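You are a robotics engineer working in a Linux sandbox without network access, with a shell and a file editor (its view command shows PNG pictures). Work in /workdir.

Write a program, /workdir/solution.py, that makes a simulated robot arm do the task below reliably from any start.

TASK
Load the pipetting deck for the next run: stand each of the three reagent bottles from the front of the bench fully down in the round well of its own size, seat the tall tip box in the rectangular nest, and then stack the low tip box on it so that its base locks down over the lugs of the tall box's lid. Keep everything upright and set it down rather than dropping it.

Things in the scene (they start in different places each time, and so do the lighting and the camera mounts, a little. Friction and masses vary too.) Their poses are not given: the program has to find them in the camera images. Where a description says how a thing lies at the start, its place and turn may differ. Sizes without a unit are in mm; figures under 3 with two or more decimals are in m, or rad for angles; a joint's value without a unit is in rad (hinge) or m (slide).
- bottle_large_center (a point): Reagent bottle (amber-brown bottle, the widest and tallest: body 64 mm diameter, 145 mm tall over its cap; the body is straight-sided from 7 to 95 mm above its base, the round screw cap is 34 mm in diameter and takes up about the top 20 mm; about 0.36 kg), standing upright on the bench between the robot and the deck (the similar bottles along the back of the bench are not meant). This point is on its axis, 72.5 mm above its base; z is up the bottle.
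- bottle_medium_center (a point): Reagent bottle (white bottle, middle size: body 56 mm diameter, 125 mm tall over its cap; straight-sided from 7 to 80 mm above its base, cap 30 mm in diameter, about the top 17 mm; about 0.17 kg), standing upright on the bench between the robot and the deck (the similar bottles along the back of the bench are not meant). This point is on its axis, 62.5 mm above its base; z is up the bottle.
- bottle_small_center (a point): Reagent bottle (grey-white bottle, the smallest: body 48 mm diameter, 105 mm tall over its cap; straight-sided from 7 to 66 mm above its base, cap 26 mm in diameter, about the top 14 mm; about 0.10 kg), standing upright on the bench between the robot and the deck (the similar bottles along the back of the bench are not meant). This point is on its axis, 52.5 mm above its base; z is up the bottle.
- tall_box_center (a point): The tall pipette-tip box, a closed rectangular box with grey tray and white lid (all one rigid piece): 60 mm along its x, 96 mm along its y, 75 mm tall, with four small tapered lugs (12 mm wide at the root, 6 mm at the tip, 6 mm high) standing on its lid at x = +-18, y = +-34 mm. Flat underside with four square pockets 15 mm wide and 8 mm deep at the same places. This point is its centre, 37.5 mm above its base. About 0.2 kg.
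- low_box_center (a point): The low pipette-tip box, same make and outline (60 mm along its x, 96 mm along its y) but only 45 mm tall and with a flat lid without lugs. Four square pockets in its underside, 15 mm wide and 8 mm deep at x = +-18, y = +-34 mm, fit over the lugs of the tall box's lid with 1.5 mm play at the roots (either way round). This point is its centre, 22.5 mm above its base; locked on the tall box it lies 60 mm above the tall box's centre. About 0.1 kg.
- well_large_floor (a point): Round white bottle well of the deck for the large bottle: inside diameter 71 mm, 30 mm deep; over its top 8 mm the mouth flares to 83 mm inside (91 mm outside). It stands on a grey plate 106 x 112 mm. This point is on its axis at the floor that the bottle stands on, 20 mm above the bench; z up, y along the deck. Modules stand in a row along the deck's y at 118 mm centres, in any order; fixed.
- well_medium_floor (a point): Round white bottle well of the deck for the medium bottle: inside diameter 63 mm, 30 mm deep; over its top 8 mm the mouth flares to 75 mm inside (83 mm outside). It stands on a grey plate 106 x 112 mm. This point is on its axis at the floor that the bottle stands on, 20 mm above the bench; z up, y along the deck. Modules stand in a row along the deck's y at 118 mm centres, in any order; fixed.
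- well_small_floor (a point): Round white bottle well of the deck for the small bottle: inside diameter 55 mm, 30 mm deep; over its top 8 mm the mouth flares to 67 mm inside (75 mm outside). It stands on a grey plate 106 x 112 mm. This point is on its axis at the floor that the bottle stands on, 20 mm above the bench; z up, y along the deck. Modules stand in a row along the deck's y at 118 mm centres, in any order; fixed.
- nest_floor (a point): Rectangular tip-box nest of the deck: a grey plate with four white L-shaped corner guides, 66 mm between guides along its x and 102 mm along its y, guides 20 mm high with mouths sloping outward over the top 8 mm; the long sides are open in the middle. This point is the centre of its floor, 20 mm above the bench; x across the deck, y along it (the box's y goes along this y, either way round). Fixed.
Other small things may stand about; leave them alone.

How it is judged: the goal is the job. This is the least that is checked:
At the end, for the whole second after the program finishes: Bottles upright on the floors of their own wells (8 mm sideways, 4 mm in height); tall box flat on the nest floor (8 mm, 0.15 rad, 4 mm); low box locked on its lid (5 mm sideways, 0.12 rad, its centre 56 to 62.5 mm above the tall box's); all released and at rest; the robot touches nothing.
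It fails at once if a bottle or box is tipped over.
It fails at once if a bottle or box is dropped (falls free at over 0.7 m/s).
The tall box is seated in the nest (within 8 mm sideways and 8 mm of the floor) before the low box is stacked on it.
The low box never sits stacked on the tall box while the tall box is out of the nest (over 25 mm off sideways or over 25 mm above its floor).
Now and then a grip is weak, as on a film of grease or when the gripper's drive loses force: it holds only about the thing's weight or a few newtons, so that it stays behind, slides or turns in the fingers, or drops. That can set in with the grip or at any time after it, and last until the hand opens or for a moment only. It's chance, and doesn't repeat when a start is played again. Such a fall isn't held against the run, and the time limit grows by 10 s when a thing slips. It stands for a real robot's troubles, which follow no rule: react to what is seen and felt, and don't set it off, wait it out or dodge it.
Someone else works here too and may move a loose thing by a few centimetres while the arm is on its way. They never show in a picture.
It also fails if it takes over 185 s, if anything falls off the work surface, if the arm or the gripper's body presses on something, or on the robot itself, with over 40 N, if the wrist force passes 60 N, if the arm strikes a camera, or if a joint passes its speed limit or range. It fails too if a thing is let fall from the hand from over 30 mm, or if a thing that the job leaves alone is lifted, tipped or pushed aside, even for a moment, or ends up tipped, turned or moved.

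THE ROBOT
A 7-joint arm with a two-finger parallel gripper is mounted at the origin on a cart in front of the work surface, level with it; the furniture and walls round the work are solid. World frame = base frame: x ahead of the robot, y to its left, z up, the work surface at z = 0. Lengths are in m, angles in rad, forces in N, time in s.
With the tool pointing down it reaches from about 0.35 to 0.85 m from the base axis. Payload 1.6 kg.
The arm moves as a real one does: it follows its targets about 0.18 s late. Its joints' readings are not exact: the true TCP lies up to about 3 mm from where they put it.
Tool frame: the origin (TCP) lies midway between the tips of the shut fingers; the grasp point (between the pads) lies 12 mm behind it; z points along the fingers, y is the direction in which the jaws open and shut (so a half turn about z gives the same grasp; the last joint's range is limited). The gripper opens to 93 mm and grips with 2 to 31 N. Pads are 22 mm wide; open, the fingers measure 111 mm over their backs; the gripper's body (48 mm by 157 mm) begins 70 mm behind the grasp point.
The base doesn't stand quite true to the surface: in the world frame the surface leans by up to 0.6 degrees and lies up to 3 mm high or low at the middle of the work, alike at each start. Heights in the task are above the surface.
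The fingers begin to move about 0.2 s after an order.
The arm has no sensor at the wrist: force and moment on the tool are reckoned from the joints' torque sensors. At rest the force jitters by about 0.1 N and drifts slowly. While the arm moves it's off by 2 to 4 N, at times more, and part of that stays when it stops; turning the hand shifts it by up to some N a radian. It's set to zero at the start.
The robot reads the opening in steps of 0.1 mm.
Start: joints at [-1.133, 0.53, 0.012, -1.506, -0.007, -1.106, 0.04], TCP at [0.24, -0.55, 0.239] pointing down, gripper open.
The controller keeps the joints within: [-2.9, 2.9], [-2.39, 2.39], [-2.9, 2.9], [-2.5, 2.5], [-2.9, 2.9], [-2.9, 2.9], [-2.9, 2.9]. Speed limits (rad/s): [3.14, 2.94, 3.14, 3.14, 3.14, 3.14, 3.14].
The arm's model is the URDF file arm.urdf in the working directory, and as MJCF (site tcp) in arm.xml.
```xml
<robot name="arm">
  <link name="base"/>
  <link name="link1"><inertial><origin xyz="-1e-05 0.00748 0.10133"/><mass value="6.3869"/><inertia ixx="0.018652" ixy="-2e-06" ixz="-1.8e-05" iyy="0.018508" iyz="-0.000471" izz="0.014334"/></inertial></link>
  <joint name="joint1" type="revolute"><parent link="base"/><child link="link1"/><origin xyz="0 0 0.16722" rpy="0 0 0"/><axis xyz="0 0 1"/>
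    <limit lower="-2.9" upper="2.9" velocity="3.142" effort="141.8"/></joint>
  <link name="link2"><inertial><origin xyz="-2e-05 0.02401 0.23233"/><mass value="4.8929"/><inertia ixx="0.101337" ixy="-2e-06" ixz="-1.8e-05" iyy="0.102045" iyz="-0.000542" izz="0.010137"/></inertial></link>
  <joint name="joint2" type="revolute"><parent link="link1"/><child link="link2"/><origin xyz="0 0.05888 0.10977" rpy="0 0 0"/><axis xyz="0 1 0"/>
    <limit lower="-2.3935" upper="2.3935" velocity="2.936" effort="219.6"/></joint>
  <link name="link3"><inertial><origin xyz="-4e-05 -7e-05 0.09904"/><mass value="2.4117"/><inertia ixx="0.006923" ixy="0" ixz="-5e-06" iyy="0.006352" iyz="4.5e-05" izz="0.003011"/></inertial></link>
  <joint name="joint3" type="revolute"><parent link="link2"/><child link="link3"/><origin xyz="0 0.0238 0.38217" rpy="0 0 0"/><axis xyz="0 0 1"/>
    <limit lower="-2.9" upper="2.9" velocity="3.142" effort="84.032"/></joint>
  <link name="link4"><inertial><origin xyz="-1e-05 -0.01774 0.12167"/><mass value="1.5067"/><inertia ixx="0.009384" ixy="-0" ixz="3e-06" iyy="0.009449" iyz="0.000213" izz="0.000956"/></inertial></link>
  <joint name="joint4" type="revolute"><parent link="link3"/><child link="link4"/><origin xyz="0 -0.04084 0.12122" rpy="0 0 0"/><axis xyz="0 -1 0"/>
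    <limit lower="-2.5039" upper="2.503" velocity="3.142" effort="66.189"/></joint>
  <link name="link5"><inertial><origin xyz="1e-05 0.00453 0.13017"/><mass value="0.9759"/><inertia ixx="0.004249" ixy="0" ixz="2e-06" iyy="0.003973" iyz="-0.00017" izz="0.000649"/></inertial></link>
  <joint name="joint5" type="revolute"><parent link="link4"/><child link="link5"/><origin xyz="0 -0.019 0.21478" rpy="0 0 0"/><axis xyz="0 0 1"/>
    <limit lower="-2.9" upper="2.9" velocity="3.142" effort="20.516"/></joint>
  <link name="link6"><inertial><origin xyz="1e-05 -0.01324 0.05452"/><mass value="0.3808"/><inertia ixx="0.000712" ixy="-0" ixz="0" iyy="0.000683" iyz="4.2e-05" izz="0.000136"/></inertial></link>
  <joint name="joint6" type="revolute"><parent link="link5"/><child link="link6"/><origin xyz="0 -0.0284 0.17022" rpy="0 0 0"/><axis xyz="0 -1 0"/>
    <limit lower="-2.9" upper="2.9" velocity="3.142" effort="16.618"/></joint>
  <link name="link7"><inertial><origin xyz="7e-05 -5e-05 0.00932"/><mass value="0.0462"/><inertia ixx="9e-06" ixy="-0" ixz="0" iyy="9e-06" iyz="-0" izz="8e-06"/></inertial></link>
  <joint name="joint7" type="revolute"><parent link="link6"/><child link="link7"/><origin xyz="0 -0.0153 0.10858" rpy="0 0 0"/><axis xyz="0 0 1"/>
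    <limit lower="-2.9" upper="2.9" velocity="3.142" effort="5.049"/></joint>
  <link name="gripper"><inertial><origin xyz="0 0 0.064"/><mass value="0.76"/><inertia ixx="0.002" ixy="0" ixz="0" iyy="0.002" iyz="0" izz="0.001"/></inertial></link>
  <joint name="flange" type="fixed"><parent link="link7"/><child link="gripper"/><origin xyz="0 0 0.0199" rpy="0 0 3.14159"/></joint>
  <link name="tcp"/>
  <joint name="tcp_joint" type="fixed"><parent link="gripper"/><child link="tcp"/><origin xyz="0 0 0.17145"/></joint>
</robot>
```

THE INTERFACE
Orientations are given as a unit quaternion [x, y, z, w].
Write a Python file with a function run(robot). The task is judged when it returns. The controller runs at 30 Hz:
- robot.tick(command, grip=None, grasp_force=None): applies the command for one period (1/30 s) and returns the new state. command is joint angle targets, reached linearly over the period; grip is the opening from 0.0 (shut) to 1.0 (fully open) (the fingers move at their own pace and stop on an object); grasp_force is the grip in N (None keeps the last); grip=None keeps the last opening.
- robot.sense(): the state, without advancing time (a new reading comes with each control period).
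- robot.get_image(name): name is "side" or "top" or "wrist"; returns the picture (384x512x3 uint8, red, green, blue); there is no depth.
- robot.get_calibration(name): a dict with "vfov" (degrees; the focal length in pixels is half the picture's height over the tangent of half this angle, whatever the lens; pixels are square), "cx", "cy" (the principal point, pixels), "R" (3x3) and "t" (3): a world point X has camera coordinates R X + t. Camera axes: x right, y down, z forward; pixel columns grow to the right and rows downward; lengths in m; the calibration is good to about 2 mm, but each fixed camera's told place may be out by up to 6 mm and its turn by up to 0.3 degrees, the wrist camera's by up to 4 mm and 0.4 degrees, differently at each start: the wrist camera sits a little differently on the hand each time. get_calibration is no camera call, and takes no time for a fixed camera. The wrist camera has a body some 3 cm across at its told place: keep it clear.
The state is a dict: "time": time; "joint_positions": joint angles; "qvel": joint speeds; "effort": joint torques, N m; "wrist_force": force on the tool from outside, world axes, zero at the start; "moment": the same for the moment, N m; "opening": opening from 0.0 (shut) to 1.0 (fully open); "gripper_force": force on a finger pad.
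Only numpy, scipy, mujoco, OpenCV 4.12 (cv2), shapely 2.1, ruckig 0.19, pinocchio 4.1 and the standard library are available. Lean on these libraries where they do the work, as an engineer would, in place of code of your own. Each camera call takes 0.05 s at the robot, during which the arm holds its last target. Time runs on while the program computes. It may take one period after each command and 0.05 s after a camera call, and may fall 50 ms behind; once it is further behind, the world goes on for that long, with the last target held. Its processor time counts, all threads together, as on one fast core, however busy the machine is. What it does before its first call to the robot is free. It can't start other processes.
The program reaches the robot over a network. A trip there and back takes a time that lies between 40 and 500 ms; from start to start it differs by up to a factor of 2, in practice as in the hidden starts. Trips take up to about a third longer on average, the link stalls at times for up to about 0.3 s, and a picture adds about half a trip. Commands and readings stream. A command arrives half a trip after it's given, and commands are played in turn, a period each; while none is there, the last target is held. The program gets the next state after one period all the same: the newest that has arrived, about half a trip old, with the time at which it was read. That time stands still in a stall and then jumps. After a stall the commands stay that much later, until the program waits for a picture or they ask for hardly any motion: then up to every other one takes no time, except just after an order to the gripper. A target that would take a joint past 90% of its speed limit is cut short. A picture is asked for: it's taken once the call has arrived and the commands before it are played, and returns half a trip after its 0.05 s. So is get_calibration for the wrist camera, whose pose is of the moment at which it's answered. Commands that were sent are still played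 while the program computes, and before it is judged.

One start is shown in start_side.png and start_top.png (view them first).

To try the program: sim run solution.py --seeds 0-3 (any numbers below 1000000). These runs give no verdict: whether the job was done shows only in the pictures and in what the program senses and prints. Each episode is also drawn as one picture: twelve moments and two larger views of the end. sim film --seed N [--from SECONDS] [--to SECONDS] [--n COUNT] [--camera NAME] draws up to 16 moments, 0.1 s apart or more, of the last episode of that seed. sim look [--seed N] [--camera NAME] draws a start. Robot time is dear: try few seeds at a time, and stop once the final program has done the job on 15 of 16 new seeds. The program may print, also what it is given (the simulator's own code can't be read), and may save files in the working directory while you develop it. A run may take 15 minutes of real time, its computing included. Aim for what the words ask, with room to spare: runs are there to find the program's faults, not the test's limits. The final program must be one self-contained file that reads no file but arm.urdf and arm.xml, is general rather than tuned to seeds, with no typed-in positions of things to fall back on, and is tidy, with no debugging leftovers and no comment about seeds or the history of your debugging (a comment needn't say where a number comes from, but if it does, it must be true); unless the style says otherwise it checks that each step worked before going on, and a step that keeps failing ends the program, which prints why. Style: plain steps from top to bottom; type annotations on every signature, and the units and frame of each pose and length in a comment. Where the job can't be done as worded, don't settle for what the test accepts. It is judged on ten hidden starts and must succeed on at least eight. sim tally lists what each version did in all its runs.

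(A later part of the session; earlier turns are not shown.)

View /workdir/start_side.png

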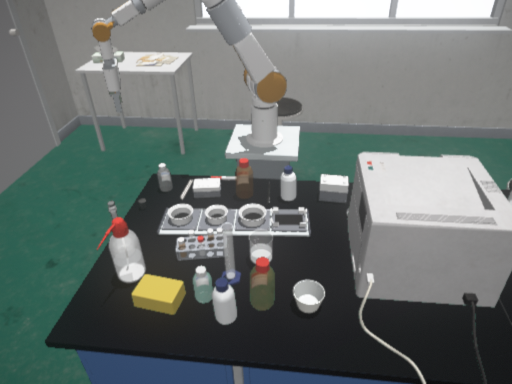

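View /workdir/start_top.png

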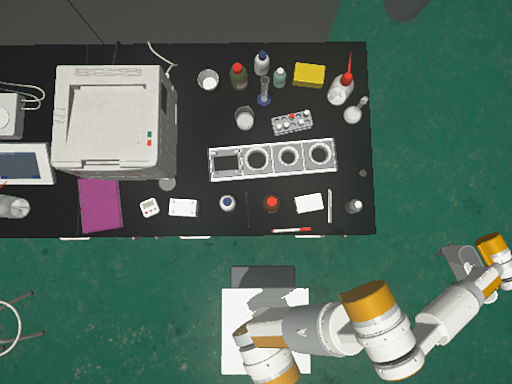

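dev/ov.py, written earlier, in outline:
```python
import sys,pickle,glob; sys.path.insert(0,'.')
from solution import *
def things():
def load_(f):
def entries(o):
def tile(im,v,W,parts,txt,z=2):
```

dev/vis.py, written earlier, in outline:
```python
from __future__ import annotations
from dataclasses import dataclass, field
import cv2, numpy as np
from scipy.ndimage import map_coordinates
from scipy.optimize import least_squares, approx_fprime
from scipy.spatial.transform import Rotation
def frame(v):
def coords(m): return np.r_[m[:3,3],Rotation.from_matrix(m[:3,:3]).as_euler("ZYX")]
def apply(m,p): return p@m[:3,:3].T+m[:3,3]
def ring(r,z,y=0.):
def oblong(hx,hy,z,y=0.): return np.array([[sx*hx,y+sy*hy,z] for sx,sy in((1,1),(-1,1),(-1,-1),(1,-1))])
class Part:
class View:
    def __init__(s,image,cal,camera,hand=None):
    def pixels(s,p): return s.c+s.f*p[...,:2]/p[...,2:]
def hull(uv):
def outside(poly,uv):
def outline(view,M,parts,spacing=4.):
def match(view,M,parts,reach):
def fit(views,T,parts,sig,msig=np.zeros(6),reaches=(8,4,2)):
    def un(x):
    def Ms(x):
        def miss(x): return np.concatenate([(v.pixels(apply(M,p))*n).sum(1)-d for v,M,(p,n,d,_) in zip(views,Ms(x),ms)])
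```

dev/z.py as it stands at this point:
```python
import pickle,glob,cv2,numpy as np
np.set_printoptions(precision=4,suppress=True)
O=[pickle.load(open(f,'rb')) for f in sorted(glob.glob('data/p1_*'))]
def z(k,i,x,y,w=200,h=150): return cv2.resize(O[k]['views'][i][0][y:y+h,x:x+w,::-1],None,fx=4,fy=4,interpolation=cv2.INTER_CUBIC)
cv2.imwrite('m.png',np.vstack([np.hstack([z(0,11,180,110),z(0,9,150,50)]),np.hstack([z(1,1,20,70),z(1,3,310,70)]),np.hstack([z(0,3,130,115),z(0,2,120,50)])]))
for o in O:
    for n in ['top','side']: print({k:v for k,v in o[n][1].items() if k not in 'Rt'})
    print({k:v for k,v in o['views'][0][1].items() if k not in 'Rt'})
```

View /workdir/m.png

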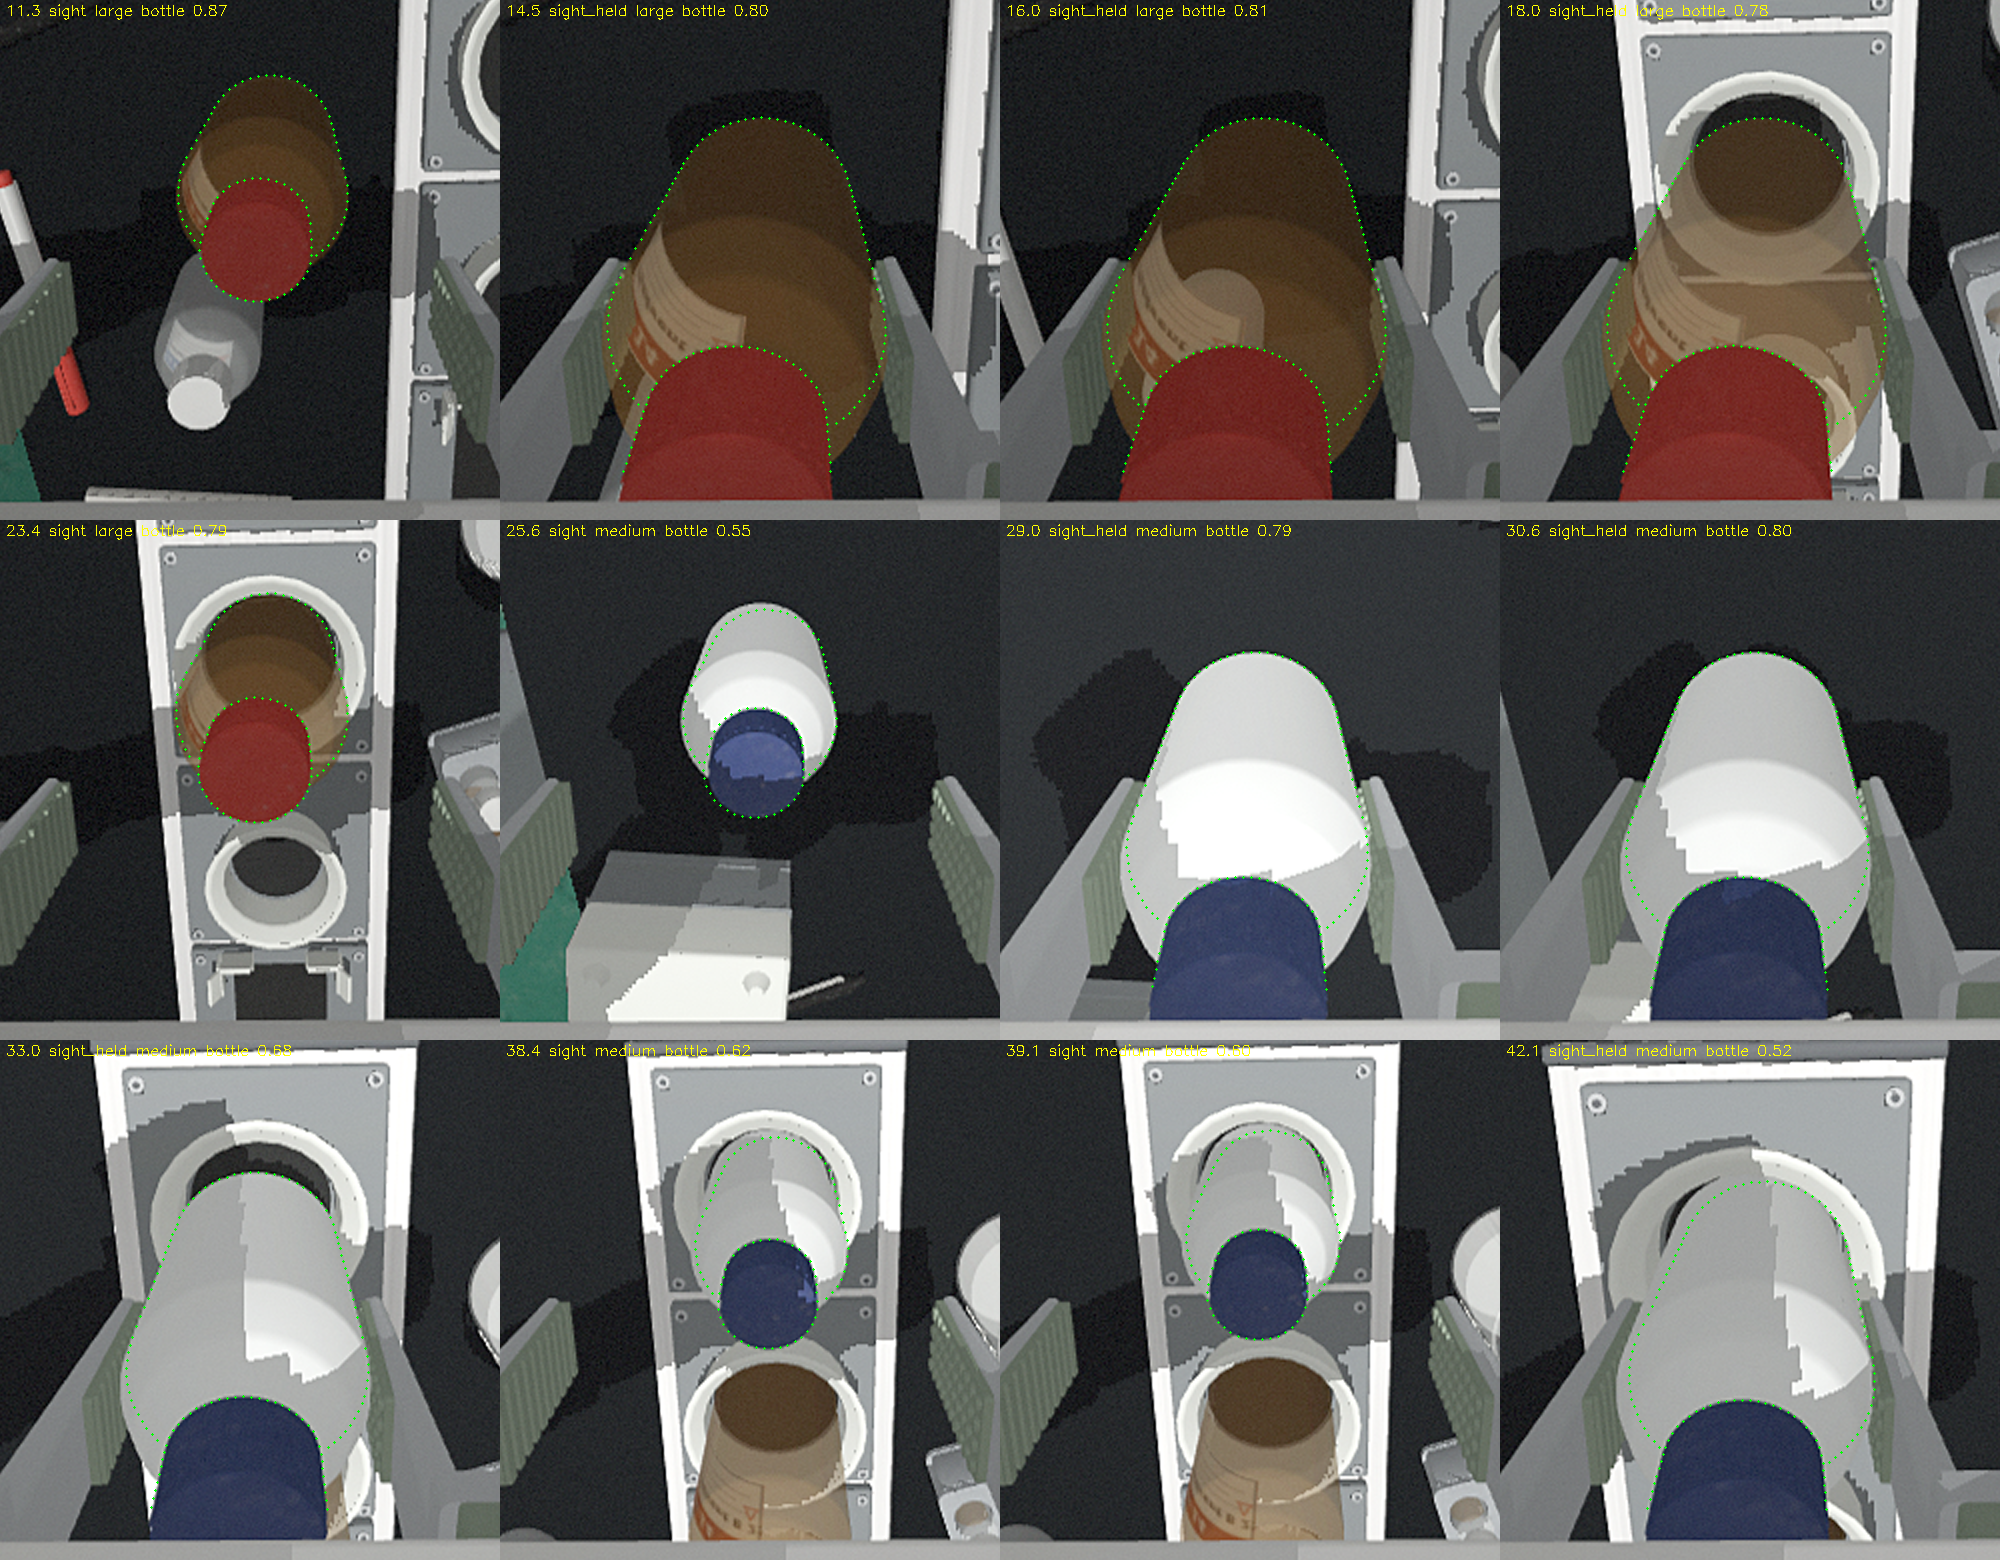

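```bash
cd /workdir; cat > dev/shape.py <<'E'
import sys; sys.path.insert(0,'dev')
from ov import *
import vis
from scipy.optimize import least_squares
RES=pickle.load(open('data/res.pkl','rb'))
O=[pickle.load(open(f,'rb')) for f in sorted(glob.glob('data/p1_*'))]
def V(k,i): return View(O[k]['views'][i][0],O[k]['views'][i][1],RES[k][0][i].camera,350)
G={'large bottle':[(0,[2,3,5,7,9],(.5125,-.0118)),(1,[4,3],(.45,.281))],
'medium bottle':[(0,[4,3],(.4605,.273)),(1,[1,2],(.4512,-.313))],
'small bottle':[(0,[2,3,7,9],(.4757,-.091)),(1,[3,4],(.454,.1512))],
'tall box':[(0,[3,4],(.4075,.1398,1.384+np.pi/2)),(1,[1,2],(.4506,-.177,.029+np.pi/2))],
'low box':[(0,[1],(.4877,-.358,.179+np.pi/2)),(1,[2,3,5,7,9],(.4507,-.027,.354+np.pi/2))]}
D={'large bottle':(32,145,95,17,20),'medium bottle':(28,125,80,15,17),'small bottle':(24,105,66,13,14)}
def shape(n,s):
    if n in D:
        r,H,z1,rc,hc=D[n]; L=H-hc-z1
        R=lambda a,b: ring(a/1000,b/1000)
        return [Part(np.r_[R(rc+s[0],H-.7),R(rc+s[0],H-hc+s[1])],0),Part(np.r_[R(r-4+s[2],1),R(r+s[3],6),R(r+s[3],z1),R(r-1+s[4],z1+6),R(r-4+s[5],z1+13)],0)]
    H=TH[n].height; s=s/1000
    lid=oblong(.047+s[0],.029+s[1],H); 
    return [Part(np.r_[lid,oblong(.0475+s[2],.0295+s[3],H-.002)],1),Part(np.r_[lid,oblong(.0475+s[2],.0295+s[3],H-.002),oblong(.048+s[4],.03+s[5],0)],0)]
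def sd(v,W,part,q):
    px=v.pixels(apply(W,part.points)); c=cv2.convexHull(px.astype(np.float32),returnPoints=False)[:,0]; e=np.roll(px[c],-1,0)-px[c]; n=e[:,::-1]*[1,-1]/np.linalg.norm(e,axis=1)[:,None]
    return (q@n.T-(px[c]*n).sum(1)).max(1)
extra=[(int(a.split(':')[0]),[[int(x) for x in g.split(',')] for g in a.split(':')[1].split('/')]) for a in sys.argv[1:]]
T=[]
for n in G:
    inst=[] # (zgroup, views, pose)
    zs=[]
    for k,vs,p in G[n]:
        d=RES[k][1]; zs.append(d[2,3]-d[:2,2]@(np.array(p[:2])-d[:2,3])); inst.append((len(zs)-1,[V(k,i) for i in vs],[O[k]['views'][i][0] for i in vs],np.r_[p[:2],p[2] if len(p)>2 else 0]))
    for f,gs in extra:
        o=load_(f); E=list(entries(o))
        for g in gs:
            if E[g[0]][2]!=n: continue
            zs.append(E[g[0]][3][2,3])
            for j in g: P=pose_of(E[j][3]); inst.append((len(zs)-1,[E[j][5]],[o['images'][E[j][1]][1]],P[[0,1,3]]))
    x=np.zeros(6+len(zs)+3*len(inst))
    def un(x): return shape(n,x[:6]),[frame(p[0]+d[0]/1e3,p[1]+d[1]/1e3,zs[g]+x[6+g]/1e3,p[2]+d[2]/100) for (g,_,_,p),d in zip(inst,x[6+len(zs):].reshape(-1,3))]
    for reach in (6,5,4,3,2,2):
        parts,Ws=un(x); M=[]
        for a,(W,(g,vs,_,_)) in enumerate(zip(Ws,inst)):
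            for v in vs:
                n0=len(match_edges(v,W,parts[:1],reach)[0]); p,nn,pl,_=match_edges(v,W,parts,reach); u=v.pixels(apply(W,p)); q=u+nn*(pl-(u*nn).sum(1))[:,None]
                M+=[(a,v,0,q[:n0]),(a,v,1,q[n0:])]
        def res(x):
            parts,Ws=un(x); return np.r_[np.concatenate([sd(v,Ws[a],parts[b],q) for a,v,b,q in M if len(q)]),x/20]
        r=least_squares(res,x,loss='cauchy',f_scale=reach/5,diff_step=None,x_scale=1.0,max_nfev=15,jac=lambda x:approx_fprime(x,res,1e-2)); x=r.x
    print(n,'shape',x[:6].round(2),'z',(np.array(zs)*1e3).round(1),x[6:6+len(zs)].round(1),'inl',(np.abs(r.fun)<1).mean().round(2))
    parts,Ws=un(x)
    for W,(g,vs,ims,_) in list(zip(Ws,inst))[2:][:4]: T.append(tile(ims[0],vs[0],W,parts,n))
sheet(T)
E
python dev/shape.py 2>&1 -- | tail -3; ls data; python dev/shape.py 1:0,1/5,6
```

View /workdir/m.png

```text
    extra=[(int(a.split(':')[0]),[[int(x) for x in g.split(',')] for g in a.split(':')[1].split('/')]) for a in sys.argv[1:]]
            ~~~^^^^^^^^^^^^^^^^^
ValueError: invalid literal for int() with base 10: '--'
p0.pkl
p1_1799222354374.pkl
p1_1799222355212.pkl
r_1799223004729.pkl
r_1799223223364.pkl
res.pkl
large bottle shape [-0.46 -1.5  -0.   -0.28  0.22  0.17] z [ 1.6  3.3 -1.1] [-0.6  1.9  2. ] inl 0.87
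medium bottle shape [-0.66 -0.92  0.85 -1.87  0.85 -0.07] z [ 3.4 -1.4  4.1] [-1.6 -0.7  3.1] inl 0.77
small bottle shape [-1.07 -3.98 -0.   -0.18  0.63  0.36] z [1.1 2.3] [ 0.4 -1.1] inl 0.82
tall box shape [ 0.35 -0.59 -3.13  0.34 -0.62 -1.01] z [ 2.6 -0.4] [0.9 0.1] inl 0.93
low box shape [-5.19 -0.43 -0.08  0.11  0.02 -0.21] z [-0.6  0.9] [3.  1.5] inl 0.97
```

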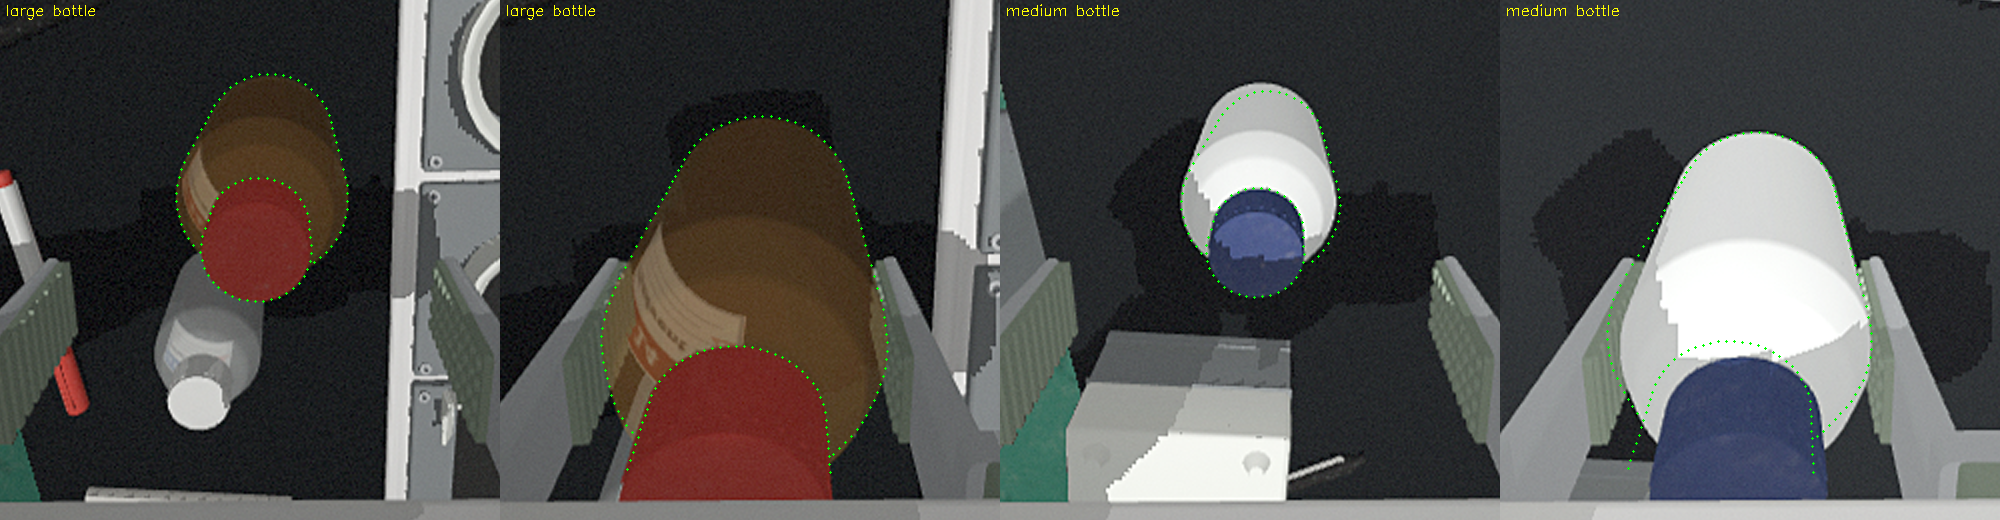

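```bash
cd /workdir; cat > dev/z.py <<'E'
import sys; sys.path.insert(0,'dev')
from ov import *
o=load_(1); E=list(entries(o))
O=[pickle.load(open(f,'rb')) for f in sorted(glob.glob('data/p1_*'))]
def z(im,x,y,w=160,h=160): 
    a=cv2.copyMakeBorder(im,0,100,0,100,0); return cv2.resize(a[y:y+h,x:x+w,::-1],(640,640),interpolation=cv2.INTER_CUBIC)
sheet([z(o['images'][E[5][1]][1],165,130),z(o['images'][E[6][1]][1],140,160,210,210),z(O[0]['views'][3][0],0,70),z(O[1]['views'][1][0],200,90,120,120),z(O[1]['views'][5][0],400,230,120,120),z(O[1]['views'][0][0],0,220,120,120)],3)
E
python dev/z.py
```

View /workdir/m.png

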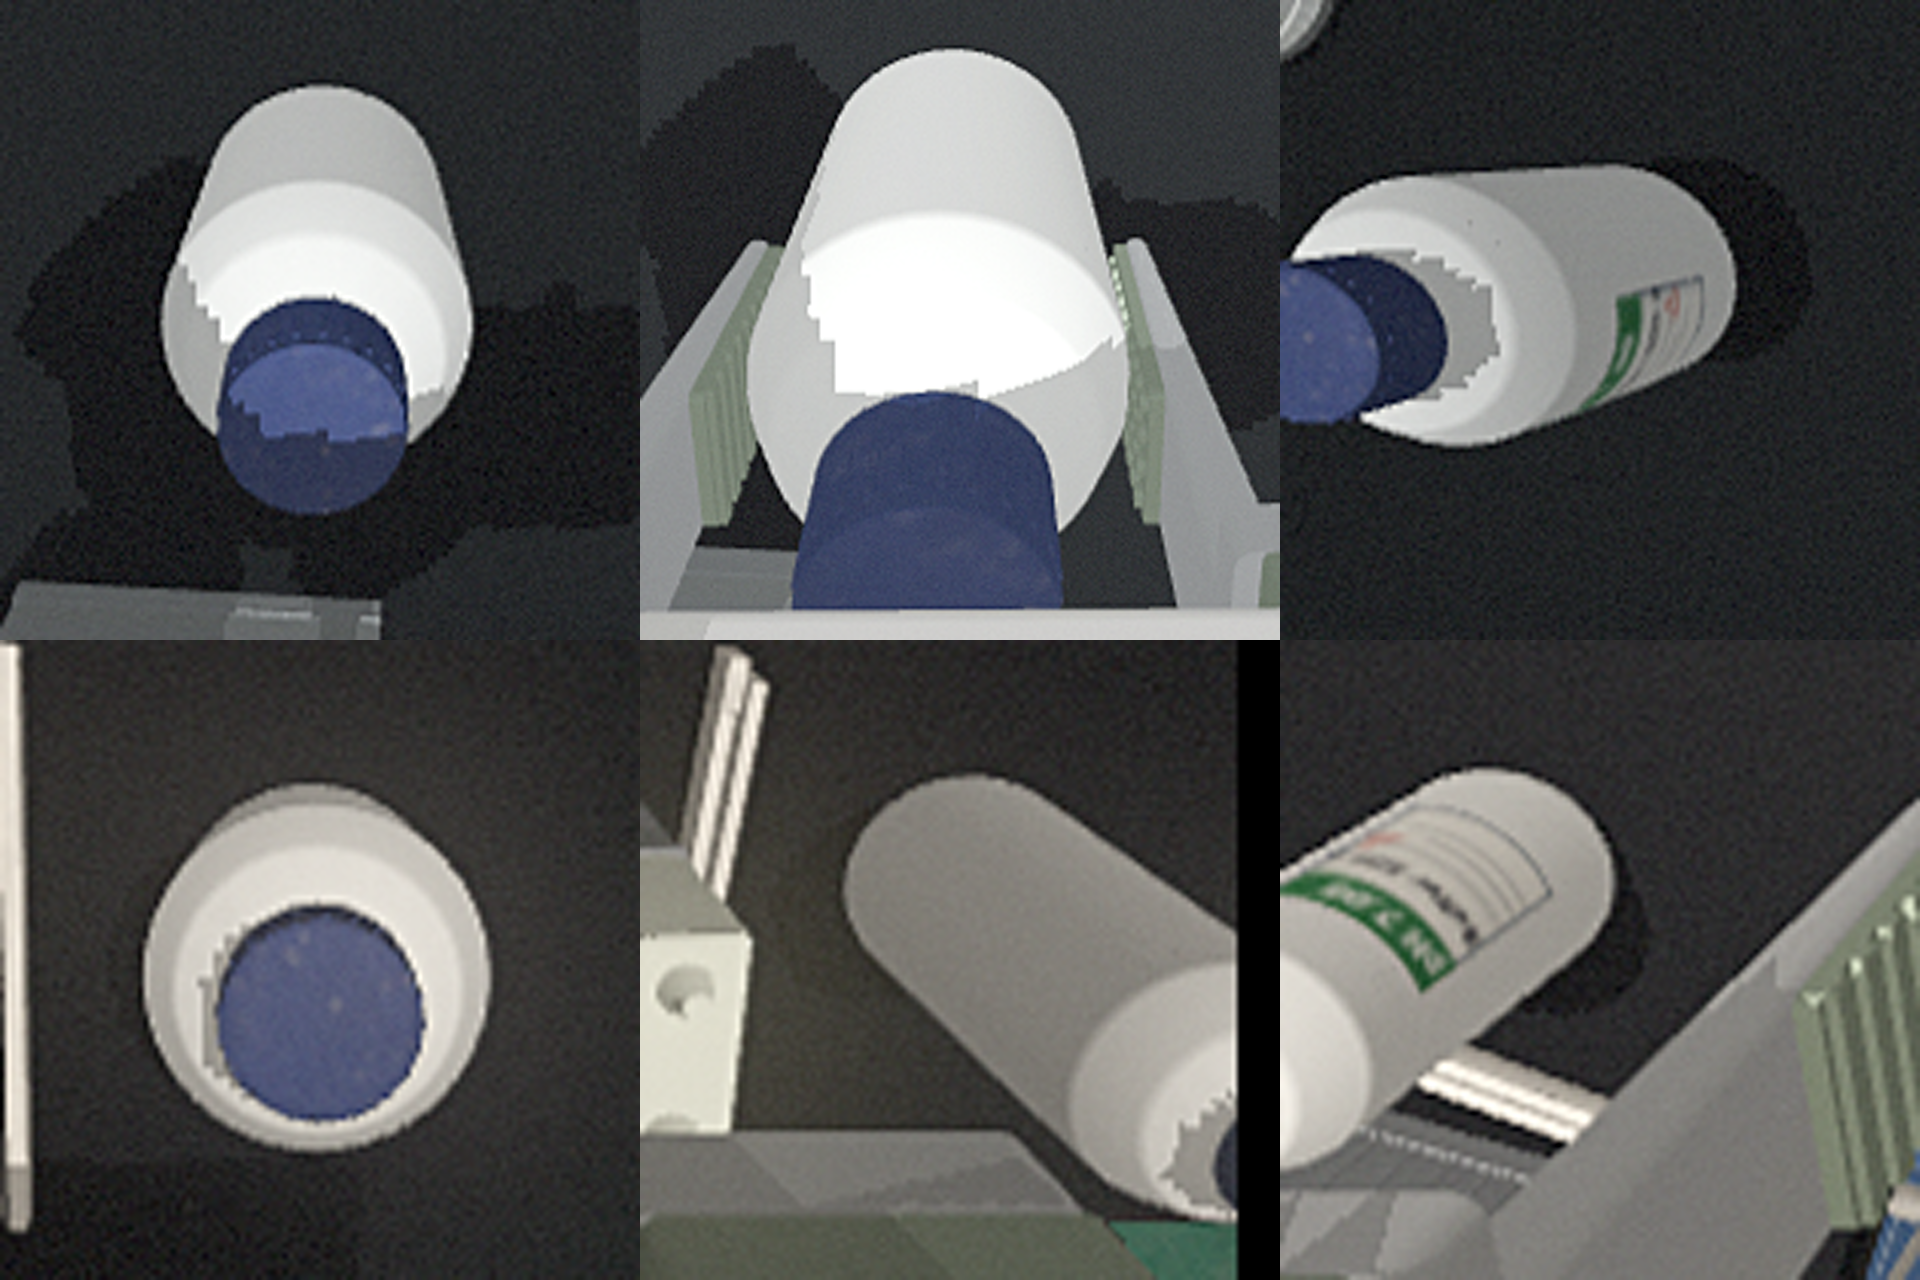

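```bash
cd /workdir; cat > dev/shape2.py <<'E'
src=open('dev/shape.py').read()
exec(src[:src.index('extra=')])
n='medium bottle'
o=load_(1); E=list(entries(o))
def shp(s):
    r,H,z1,rc,hc=D[n]; R=lambda a,b: ring(a/1000,b/1000)
    return [Part(np.r_[R(rc+s[0],H-.7),R(rc+s[0],H-hc+s[1])],0),Part(np.r_[R(r-4+s[2],1),R(r+s[3],6),R(r+s[3],z1+s[4]),R(r-4+s[5],z1+13)],0)]
inst=[([V(0,4),V(0,3),E[5][5]],[O[0]['views'][4][0],O[0]['views'][3][0],o['images'][E[5][1]][1]],frame(.4605,.273,.002)),([V(1,1),V(1,2),V(1,5),V(1,0)],[O[1]['views'][j][0] for j in (1,2,5,0)],frame(.4512,-.313,-.001)),([E[6][5]],[o['images'][E[6][1]][1]],E[6][3])]
x=np.zeros(6+5*len(inst))
def un(x): return shp(x[:6]),[W@frame(*d[:3]/1e3,0,*d[3:]/100) for (_,_,W),d in zip(inst,x[6:].reshape(-1,5))]
for reach in (10,10,8,6,5,4,3,2,2):
    parts,Ws=un(x); M=[]
    for a,(W,(vs,_,_)) in enumerate(zip(Ws,inst)):
        for v in vs:
            n0=len(match_edges(v,W,parts[:1],reach)[0]); p,nn,pl,_=match_edges(v,W,parts,reach); u=v.pixels(apply(W,p)); q=u+nn*(pl-(u*nn).sum(1))[:,None]
            M+=[(a,v,0,q[:n0]),(a,v,1,q[n0:])]
    def res(x):
        parts,Ws=un(x); return np.r_[np.concatenate([sd(v,Ws[a],parts[b],q) for a,v,b,q in M if len(q)]),x/20]
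    r=least_squares(res,x,loss='cauchy',f_scale=reach/5,max_nfev=15,jac=lambda x:approx_fprime(x,res,1e-2)); x=r.x
parts,Ws=un(x); print(x[:6],(np.abs(r.fun)<1).mean()); [print(pose_of(W)) for W in Ws]
T=[]
for W,(vs,ims,_) in zip(Ws,inst):
    for v,im in zip(vs,ims):
        big=cv2.resize(im[...,::-1],None,fx=3,fy=3,interpolation=cv2.INTER_CUBIC).copy(); uv=(v.pixels(apply(W,outline(v,W,parts)[0]))+.5)*3-.5
        for u in uv: cv2.circle(big,tuple(int(round(a)) for a in u),1,(0,255,0),-1)
        c=uv.mean(0).astype(int); T.append(cv2.copyMakeBorder(big,250,250,250,250,0)[c[1]:c[1]+500,c[0]:c[0]+500])
sheet(T)
E
python dev/shape2.py
```

View /workdir/m.png

```text
[-0.4376 -0.4154  0.5846 -0.0916  5.388   1.0746] 0.9769938650306749
[0.4596 0.2742 0.0031 0.     0.0232 0.0328]
[ 0.4498 -0.3121 -0.0023  0.      0.0311  0.0177]
[0.4597 0.2741 0.0032 0.0013 0.0237 0.0298]
```

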